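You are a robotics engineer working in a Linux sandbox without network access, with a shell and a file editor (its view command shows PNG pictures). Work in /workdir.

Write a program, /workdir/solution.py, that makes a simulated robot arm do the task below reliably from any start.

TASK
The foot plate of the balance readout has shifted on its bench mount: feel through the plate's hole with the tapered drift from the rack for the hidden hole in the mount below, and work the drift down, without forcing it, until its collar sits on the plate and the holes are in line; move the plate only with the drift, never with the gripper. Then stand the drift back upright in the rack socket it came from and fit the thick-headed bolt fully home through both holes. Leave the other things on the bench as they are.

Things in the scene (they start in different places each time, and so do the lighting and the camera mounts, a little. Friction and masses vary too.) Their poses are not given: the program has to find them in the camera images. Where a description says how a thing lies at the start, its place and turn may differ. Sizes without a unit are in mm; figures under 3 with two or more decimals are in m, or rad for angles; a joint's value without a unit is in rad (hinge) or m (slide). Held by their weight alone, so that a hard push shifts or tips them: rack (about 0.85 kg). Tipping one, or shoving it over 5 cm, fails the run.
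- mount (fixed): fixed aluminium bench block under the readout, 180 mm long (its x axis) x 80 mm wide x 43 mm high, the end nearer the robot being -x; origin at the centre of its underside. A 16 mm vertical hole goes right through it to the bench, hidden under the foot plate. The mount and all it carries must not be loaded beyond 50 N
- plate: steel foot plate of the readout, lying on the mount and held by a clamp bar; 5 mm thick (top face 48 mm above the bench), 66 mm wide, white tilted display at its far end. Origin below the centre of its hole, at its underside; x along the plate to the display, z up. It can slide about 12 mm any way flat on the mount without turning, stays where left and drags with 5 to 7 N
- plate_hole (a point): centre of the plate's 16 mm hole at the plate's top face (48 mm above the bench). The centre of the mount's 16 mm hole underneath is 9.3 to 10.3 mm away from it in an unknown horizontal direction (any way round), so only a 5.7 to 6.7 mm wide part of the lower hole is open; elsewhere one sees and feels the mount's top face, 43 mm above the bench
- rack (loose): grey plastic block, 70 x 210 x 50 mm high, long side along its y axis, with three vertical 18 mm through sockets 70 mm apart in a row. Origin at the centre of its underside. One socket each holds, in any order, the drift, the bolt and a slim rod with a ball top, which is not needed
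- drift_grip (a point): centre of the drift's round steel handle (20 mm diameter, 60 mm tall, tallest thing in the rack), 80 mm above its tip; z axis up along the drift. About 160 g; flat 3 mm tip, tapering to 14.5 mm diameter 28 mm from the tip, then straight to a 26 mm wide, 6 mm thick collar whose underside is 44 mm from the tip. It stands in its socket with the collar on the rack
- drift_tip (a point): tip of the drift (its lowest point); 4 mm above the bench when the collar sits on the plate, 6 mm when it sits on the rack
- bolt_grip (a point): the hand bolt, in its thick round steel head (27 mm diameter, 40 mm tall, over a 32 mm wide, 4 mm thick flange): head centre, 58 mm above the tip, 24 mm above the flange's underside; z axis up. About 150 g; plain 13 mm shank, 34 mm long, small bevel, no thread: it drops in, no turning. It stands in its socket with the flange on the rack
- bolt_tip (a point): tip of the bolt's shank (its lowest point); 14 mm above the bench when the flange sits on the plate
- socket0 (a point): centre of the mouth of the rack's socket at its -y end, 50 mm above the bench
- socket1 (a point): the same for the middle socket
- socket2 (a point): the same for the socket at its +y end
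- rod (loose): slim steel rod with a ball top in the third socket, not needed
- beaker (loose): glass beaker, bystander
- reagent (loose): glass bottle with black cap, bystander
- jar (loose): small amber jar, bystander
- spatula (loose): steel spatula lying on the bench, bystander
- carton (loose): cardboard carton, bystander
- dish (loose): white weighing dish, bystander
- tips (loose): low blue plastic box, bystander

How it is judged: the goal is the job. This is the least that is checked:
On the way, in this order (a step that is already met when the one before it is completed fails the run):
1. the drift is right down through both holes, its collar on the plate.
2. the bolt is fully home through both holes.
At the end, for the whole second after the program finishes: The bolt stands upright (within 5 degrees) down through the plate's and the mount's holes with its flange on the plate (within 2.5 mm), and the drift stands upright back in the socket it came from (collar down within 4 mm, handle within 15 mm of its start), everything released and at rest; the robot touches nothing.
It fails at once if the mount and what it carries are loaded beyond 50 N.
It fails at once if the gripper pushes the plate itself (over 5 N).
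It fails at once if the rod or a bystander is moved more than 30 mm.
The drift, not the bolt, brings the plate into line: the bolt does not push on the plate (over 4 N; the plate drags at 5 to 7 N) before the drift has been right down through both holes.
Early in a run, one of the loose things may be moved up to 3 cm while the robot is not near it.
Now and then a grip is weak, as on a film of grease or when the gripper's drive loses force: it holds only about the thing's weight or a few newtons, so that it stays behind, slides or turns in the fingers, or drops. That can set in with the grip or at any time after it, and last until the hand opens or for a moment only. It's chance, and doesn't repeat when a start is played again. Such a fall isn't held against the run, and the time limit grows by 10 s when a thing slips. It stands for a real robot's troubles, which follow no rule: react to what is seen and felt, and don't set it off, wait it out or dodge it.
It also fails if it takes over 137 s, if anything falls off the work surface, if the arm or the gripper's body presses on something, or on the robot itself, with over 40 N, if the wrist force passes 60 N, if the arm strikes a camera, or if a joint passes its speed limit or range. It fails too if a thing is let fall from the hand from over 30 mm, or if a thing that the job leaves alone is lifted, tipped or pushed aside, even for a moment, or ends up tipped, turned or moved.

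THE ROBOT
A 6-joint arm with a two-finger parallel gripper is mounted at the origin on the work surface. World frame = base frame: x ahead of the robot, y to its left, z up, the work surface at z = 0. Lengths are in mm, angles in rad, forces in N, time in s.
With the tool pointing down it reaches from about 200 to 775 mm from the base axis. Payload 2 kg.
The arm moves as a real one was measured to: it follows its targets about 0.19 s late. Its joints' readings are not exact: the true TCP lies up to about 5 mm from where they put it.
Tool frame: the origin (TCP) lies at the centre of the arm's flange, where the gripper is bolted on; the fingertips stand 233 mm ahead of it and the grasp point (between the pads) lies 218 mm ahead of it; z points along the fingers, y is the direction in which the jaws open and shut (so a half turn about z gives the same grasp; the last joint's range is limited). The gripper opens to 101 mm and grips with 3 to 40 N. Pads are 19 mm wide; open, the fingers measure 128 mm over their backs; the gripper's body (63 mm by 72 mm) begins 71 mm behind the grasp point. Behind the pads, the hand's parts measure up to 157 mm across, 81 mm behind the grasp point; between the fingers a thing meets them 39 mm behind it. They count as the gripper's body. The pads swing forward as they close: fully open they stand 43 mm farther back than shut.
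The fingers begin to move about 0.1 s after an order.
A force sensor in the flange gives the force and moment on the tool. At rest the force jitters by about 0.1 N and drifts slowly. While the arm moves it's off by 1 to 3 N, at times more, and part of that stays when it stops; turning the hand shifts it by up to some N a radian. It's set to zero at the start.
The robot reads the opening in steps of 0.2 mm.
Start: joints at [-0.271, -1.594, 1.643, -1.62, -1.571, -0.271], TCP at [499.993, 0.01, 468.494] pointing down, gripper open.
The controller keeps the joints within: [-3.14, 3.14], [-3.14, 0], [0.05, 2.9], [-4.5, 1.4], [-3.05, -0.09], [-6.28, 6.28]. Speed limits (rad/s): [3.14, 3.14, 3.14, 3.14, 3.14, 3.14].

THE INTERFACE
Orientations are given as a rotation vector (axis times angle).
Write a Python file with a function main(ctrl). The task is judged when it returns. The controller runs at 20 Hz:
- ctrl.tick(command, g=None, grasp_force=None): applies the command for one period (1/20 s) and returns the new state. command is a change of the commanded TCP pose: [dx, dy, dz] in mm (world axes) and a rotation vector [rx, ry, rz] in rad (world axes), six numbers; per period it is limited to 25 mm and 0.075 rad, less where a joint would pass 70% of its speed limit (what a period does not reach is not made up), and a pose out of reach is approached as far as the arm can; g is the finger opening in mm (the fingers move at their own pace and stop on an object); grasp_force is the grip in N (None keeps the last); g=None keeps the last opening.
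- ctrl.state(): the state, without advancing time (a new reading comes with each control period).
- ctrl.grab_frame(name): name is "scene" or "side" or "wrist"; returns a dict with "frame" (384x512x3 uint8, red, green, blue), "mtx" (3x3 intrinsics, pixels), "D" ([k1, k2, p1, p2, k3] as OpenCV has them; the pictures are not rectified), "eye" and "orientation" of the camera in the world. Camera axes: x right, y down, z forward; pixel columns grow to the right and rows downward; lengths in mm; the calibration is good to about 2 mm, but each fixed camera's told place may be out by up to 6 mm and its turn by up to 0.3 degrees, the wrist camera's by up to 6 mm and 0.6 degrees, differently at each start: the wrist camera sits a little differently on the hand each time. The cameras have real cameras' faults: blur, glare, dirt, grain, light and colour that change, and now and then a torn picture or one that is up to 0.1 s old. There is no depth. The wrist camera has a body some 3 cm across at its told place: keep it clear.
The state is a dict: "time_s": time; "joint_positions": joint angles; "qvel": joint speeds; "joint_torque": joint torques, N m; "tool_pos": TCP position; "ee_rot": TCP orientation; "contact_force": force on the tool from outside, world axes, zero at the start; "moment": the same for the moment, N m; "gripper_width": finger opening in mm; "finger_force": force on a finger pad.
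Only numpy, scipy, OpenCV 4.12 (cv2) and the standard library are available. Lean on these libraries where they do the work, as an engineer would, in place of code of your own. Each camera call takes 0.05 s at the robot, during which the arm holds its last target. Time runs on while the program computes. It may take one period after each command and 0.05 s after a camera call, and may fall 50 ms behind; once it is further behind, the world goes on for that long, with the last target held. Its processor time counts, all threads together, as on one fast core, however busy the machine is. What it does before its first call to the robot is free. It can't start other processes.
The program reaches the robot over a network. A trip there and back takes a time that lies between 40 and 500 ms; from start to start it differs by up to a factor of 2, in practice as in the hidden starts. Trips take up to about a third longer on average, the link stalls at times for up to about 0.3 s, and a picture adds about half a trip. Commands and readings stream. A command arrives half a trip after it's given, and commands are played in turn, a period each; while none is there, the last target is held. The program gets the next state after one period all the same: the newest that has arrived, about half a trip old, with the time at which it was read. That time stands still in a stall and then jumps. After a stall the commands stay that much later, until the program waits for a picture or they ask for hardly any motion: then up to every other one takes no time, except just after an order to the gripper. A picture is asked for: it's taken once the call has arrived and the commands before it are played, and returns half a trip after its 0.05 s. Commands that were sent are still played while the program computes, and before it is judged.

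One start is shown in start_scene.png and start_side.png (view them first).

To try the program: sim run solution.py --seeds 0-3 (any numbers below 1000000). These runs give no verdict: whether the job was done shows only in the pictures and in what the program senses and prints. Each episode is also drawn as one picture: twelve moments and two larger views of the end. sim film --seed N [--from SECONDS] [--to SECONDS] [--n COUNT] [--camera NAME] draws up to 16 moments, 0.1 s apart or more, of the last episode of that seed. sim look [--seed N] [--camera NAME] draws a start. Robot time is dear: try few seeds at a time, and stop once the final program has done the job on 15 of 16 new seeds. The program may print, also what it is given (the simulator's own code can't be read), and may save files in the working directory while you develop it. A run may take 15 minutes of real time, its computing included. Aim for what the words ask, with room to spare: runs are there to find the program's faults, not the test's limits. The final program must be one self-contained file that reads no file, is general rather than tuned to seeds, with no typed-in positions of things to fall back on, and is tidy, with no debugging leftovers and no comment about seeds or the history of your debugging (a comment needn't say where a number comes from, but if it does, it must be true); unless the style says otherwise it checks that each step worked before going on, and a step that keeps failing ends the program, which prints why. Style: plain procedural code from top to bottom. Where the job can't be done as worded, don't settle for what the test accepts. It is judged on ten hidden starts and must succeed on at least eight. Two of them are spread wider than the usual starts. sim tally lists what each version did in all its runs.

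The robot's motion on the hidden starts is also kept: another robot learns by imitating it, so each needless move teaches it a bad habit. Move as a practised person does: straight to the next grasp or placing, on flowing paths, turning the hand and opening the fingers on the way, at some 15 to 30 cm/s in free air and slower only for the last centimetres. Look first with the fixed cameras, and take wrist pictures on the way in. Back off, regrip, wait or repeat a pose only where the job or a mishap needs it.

View /workdir/start_scene.png

View /workdir/start_side.png

```bash
cd /workdir; ls -la; sim --help; sim run --help; nproc; python3 -c "import cv2,scipy,numpy;print(cv2.__version__,scipy.__version__,numpy.__version__)"
```

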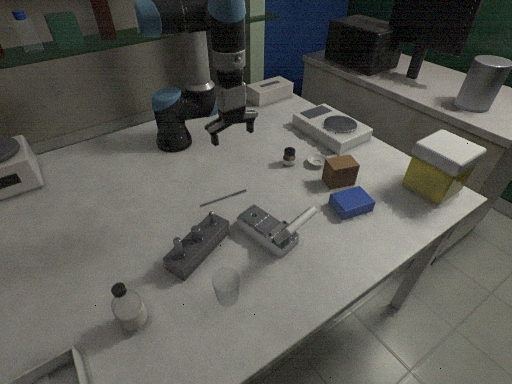

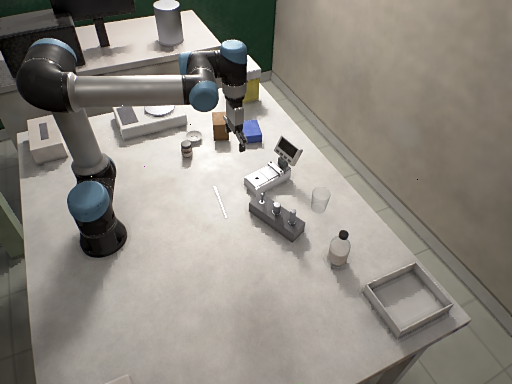

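```text
total 592
drwxr-xr-x  3 agent agent   4096 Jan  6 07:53 .
drwxr-xr-x 23 root  root    4096 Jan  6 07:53 ..
drwxr-xr-x  2 agent agent   4096 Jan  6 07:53 pics
-rw-r--r--  1 agent agent 361182 Jan  1  1970 start_scene.png
-rw-r--r--  1 agent agent 228273 Jan  1  1970 start_side.png
usage: sim [-h] {run,look,film,tally} ...

positional arguments:
  {run,look,film,tally}

options:
  -h, --help            show this help message and exit
usage: sim run [-h] [--seeds SEEDS] [--film] program

positional arguments:
  program

options:
  -h, --help     show this help message and exit
  --seeds SEEDS
  --film
4
4.12.0 1.16.1 2.3.5
```

```bash
cd /workdir; sim look --help; sim film --help; sim tally; ls pics; sim look --seed 0 --camera wrist; sim look --seed 1; sim look --seed 2; ls pics
```

```text
usage: sim look [-h] [--seed SEED] [--camera CAMERA]

options:
  -h, --help       show this help message and exit
  --seed SEED
  --camera CAMERA
usage: sim film [-h] [--seed SEED] [--from START] [--to STOP] [--n N]
                [--camera CAMERA]

options:
  -h, --help       show this help message and exit
  --seed SEED
  --from START
  --to STOP
  --n N
  --camera CAMERA
no runs yet
picture: /workdir/pics/look_1.png
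picture: /workdir/pics/look_2.png
picture: /workdir/pics/look_3.png
look_1.png
look_2.png
look_3.png
```

View /workdir/pics/look_1.png

View /workdir/pics/look_2.png

View /workdir/pics/look_3.png

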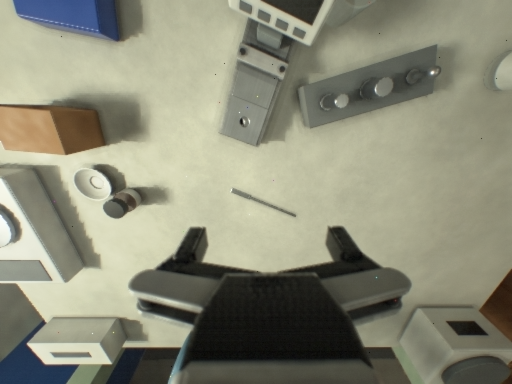

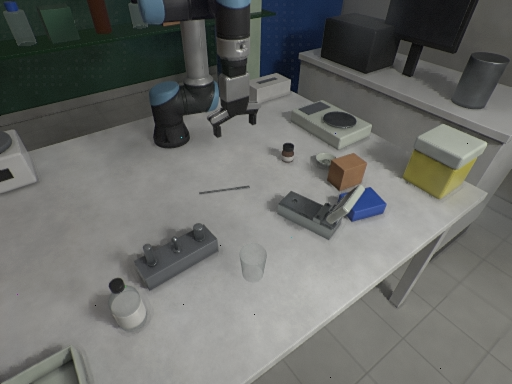

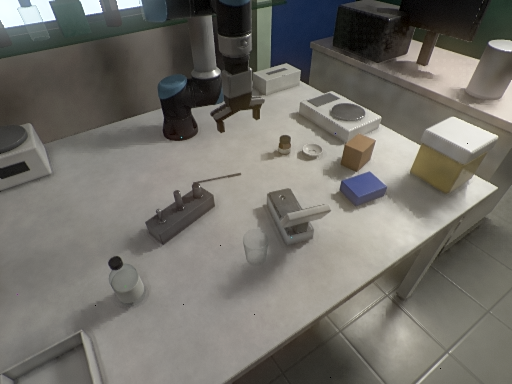

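```bash
mkdir -p /workdir/dev /workdir/data; cd /workdir; cat > dev/probe0.py <<'E'
import numpy as np, pickle, time, os
def main(ctrl):
    out={}
    s=ctrl.state(); out['s0']=s
    for n in ['scene','side','wrist']:
        out[n]=ctrl.grab_frame(n)
        print(n, ctrl.state()['time_s'])
    out['s1']=ctrl.state()
    k=len([f for f in os.listdir('data') if f.startswith('p0_')])
    nm='data/p0_%d_%d.pkl'%(k,os.getpid())
    pickle.dump(out,open(nm,'wb'))
    print(nm,s)
    for n in ['scene','side','wrist']:
        print(n,{k:v for k,v in out[n].items() if k!='frame'})
E
time sim run dev/probe0.py --seeds 0-1; ls data
```

```text
seed 0: ran (3.44 s)
  peaks (forces smoothed over 0.04 s; joint_speed as a share of its limit): {'wrist_N': 0.03, 'joint_speed': 0.0}
  printed:
    scene 0.4917
    side 1.25
    wrist 1.9083
    data/p0_1_1056.pkl {'time_s': 0.0, 'joint_positions': array([-0.271308, -1.5939  ,  1.643412, -1.6203  , -1.5708  , -0.27132 ]), 'qvel': array([ 0.00058186, -0.00033591, -0.00211184,  0.00072127, -0.00184629,
           -0.0004606 ]), 'joint_torque': array([ 3.33224799e-03, -2.15038858e+01, -2.25052520e+01, -2.39563542e+00,
           -3.79526186e-04,  1.81650736e-03]), 'tool_pos': array([4.99991366e+02, 6.26556767e-03, 4.68487969e+02]), 'ee_rot': array([ 3.14159135e+00,  1.88495721e-05, -1.41475399e-05]), 'contact_force': array([0., 0., 0.]), 'moment': array([-8.82271168e-05, -1.24138372e-03,  7.50925922e-04]), 'finger_force': 0.0, 'gripper_width': 100.825}
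    scene {'mtx': array([[314.928,   0.   , 248.756],
           [  0.   , 314.112, 193.3  ],
           [  0.   ,   0.   ,   1.   ]]), 'D': array([-0.05142,  0.05377, -0.00019,  0.00067, -0.01749]), 'eye': array([1131.43286081, -381.85475882,  739.74806339]), 'orientation': array([-2.09545179, -1.12815561,  0.48203301])}
    side {'mtx': array([[379.12,   0.  , 252.14],
           [  0.  , 379.12, 172.94],
           [  0.  ,   0.  ,   1.  ]]), 'D': array([ 0.16, -0.22,  0.  ,  0.  ,  0.  ]), 'eye': array([ 106.66765963, -939.52982336, 1113.61994393]), 'orientation': array([-2.30899883,  0.51786625, -0.22202861])}
    wrist {'mtx': array([[185.52830313,   0.        , 260.99113674],
           [  0.        , 185.5599341 , 192.44260297],
           [  0.        ,   0.        ,   1.        ]]), 'D': array([0., 0., 0., 0., 0.]), 'eye': array([594.79136732,   1.85113531, 408.29384468]), 'orientation': array([ 1.98301309, -1.98363502, -0.43348829])}
seed 1: ran (2.97 s)
  peaks (forces smoothed over 0.04 s; joint_speed as a share of its limit): {'wrist_N': 0.02, 'joint_speed': 0.0}
  printed:
    scene 0.3583
    side 0.9333
    wrist 1.5167
    data/p0_0_1057.pkl {'time_s': 0.0, 'joint_positions': array([-0.271296, -1.5939  ,  1.6434  , -1.6203  , -1.5708  , -0.271296]), 'qvel': array([-0.00024483,  0.00024685, -0.00193552,  0.00116906,  0.00045413,
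            0.00058249]), 'joint_torque': array([ 4.32148244e-03, -2.15098677e+01, -2.25029942e+01, -2.39495797e+00,
            4.66139245e-03,  4.23986123e-03]), 'tool_pos': array([4.99992746e+02, 1.18815159e-02, 4.68493867e+02]), 'ee_rot': array([ 3.14158813e+00, -1.05986081e-11,  4.01260754e-06]), 'contact_force': array([0., 0., 0.]), 'moment': array([0.01438834, 0.00959168, 0.00542169]), 'finger_force': 0.0, 'gripper_width': 100.825}
    scene {'mtx': array([[314.928,   0.   , 248.756],
           [  0.   , 314.112, 193.3  ],
           [  0.   ,   0.   ,   1.   ]]), 'D': array([-0.05142,  0.05377, -0.00019,  0.00067, -0.01749]), 'eye': array([1134.63474999, -405.52499583,  702.9320527 ]), 'orientation': array([-2.07445774, -1.08022379,  0.48219913])}
    side {'mtx': array([[379.12,   0.  , 252.14],
           [  0.  , 379.12, 172.94],
           [  0.  ,   0.  ,   1.  ]]), 'D': array([ 0.16, -0.22,  0.  ,  0.  ,  0.  ]), 'eye': array([ 105.87599732, -924.86202683, 1129.11377772]), 'orientation': array([-2.30748614,  0.56105748, -0.2036049 ])}
    wrist {'mtx': array([[185.52830313,   0.        , 260.99113674],
           [  0.        , 185.5599341 , 192.44260297],
           [  0.        ,   0.        ,   1.        ]]), 'D': array([0., 0., 0., 0., 0.]), 'eye': array([594.79069313,   1.85291368, 408.28939954]), 'orientation': array([ 1.98301321, -1.98363514, -0.43348808])}
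2 run
p0_0_1057.pkl
p0_1_1056.pkl

real	0m4.665s
user	0m0.032s
sys	0m0.000s
```

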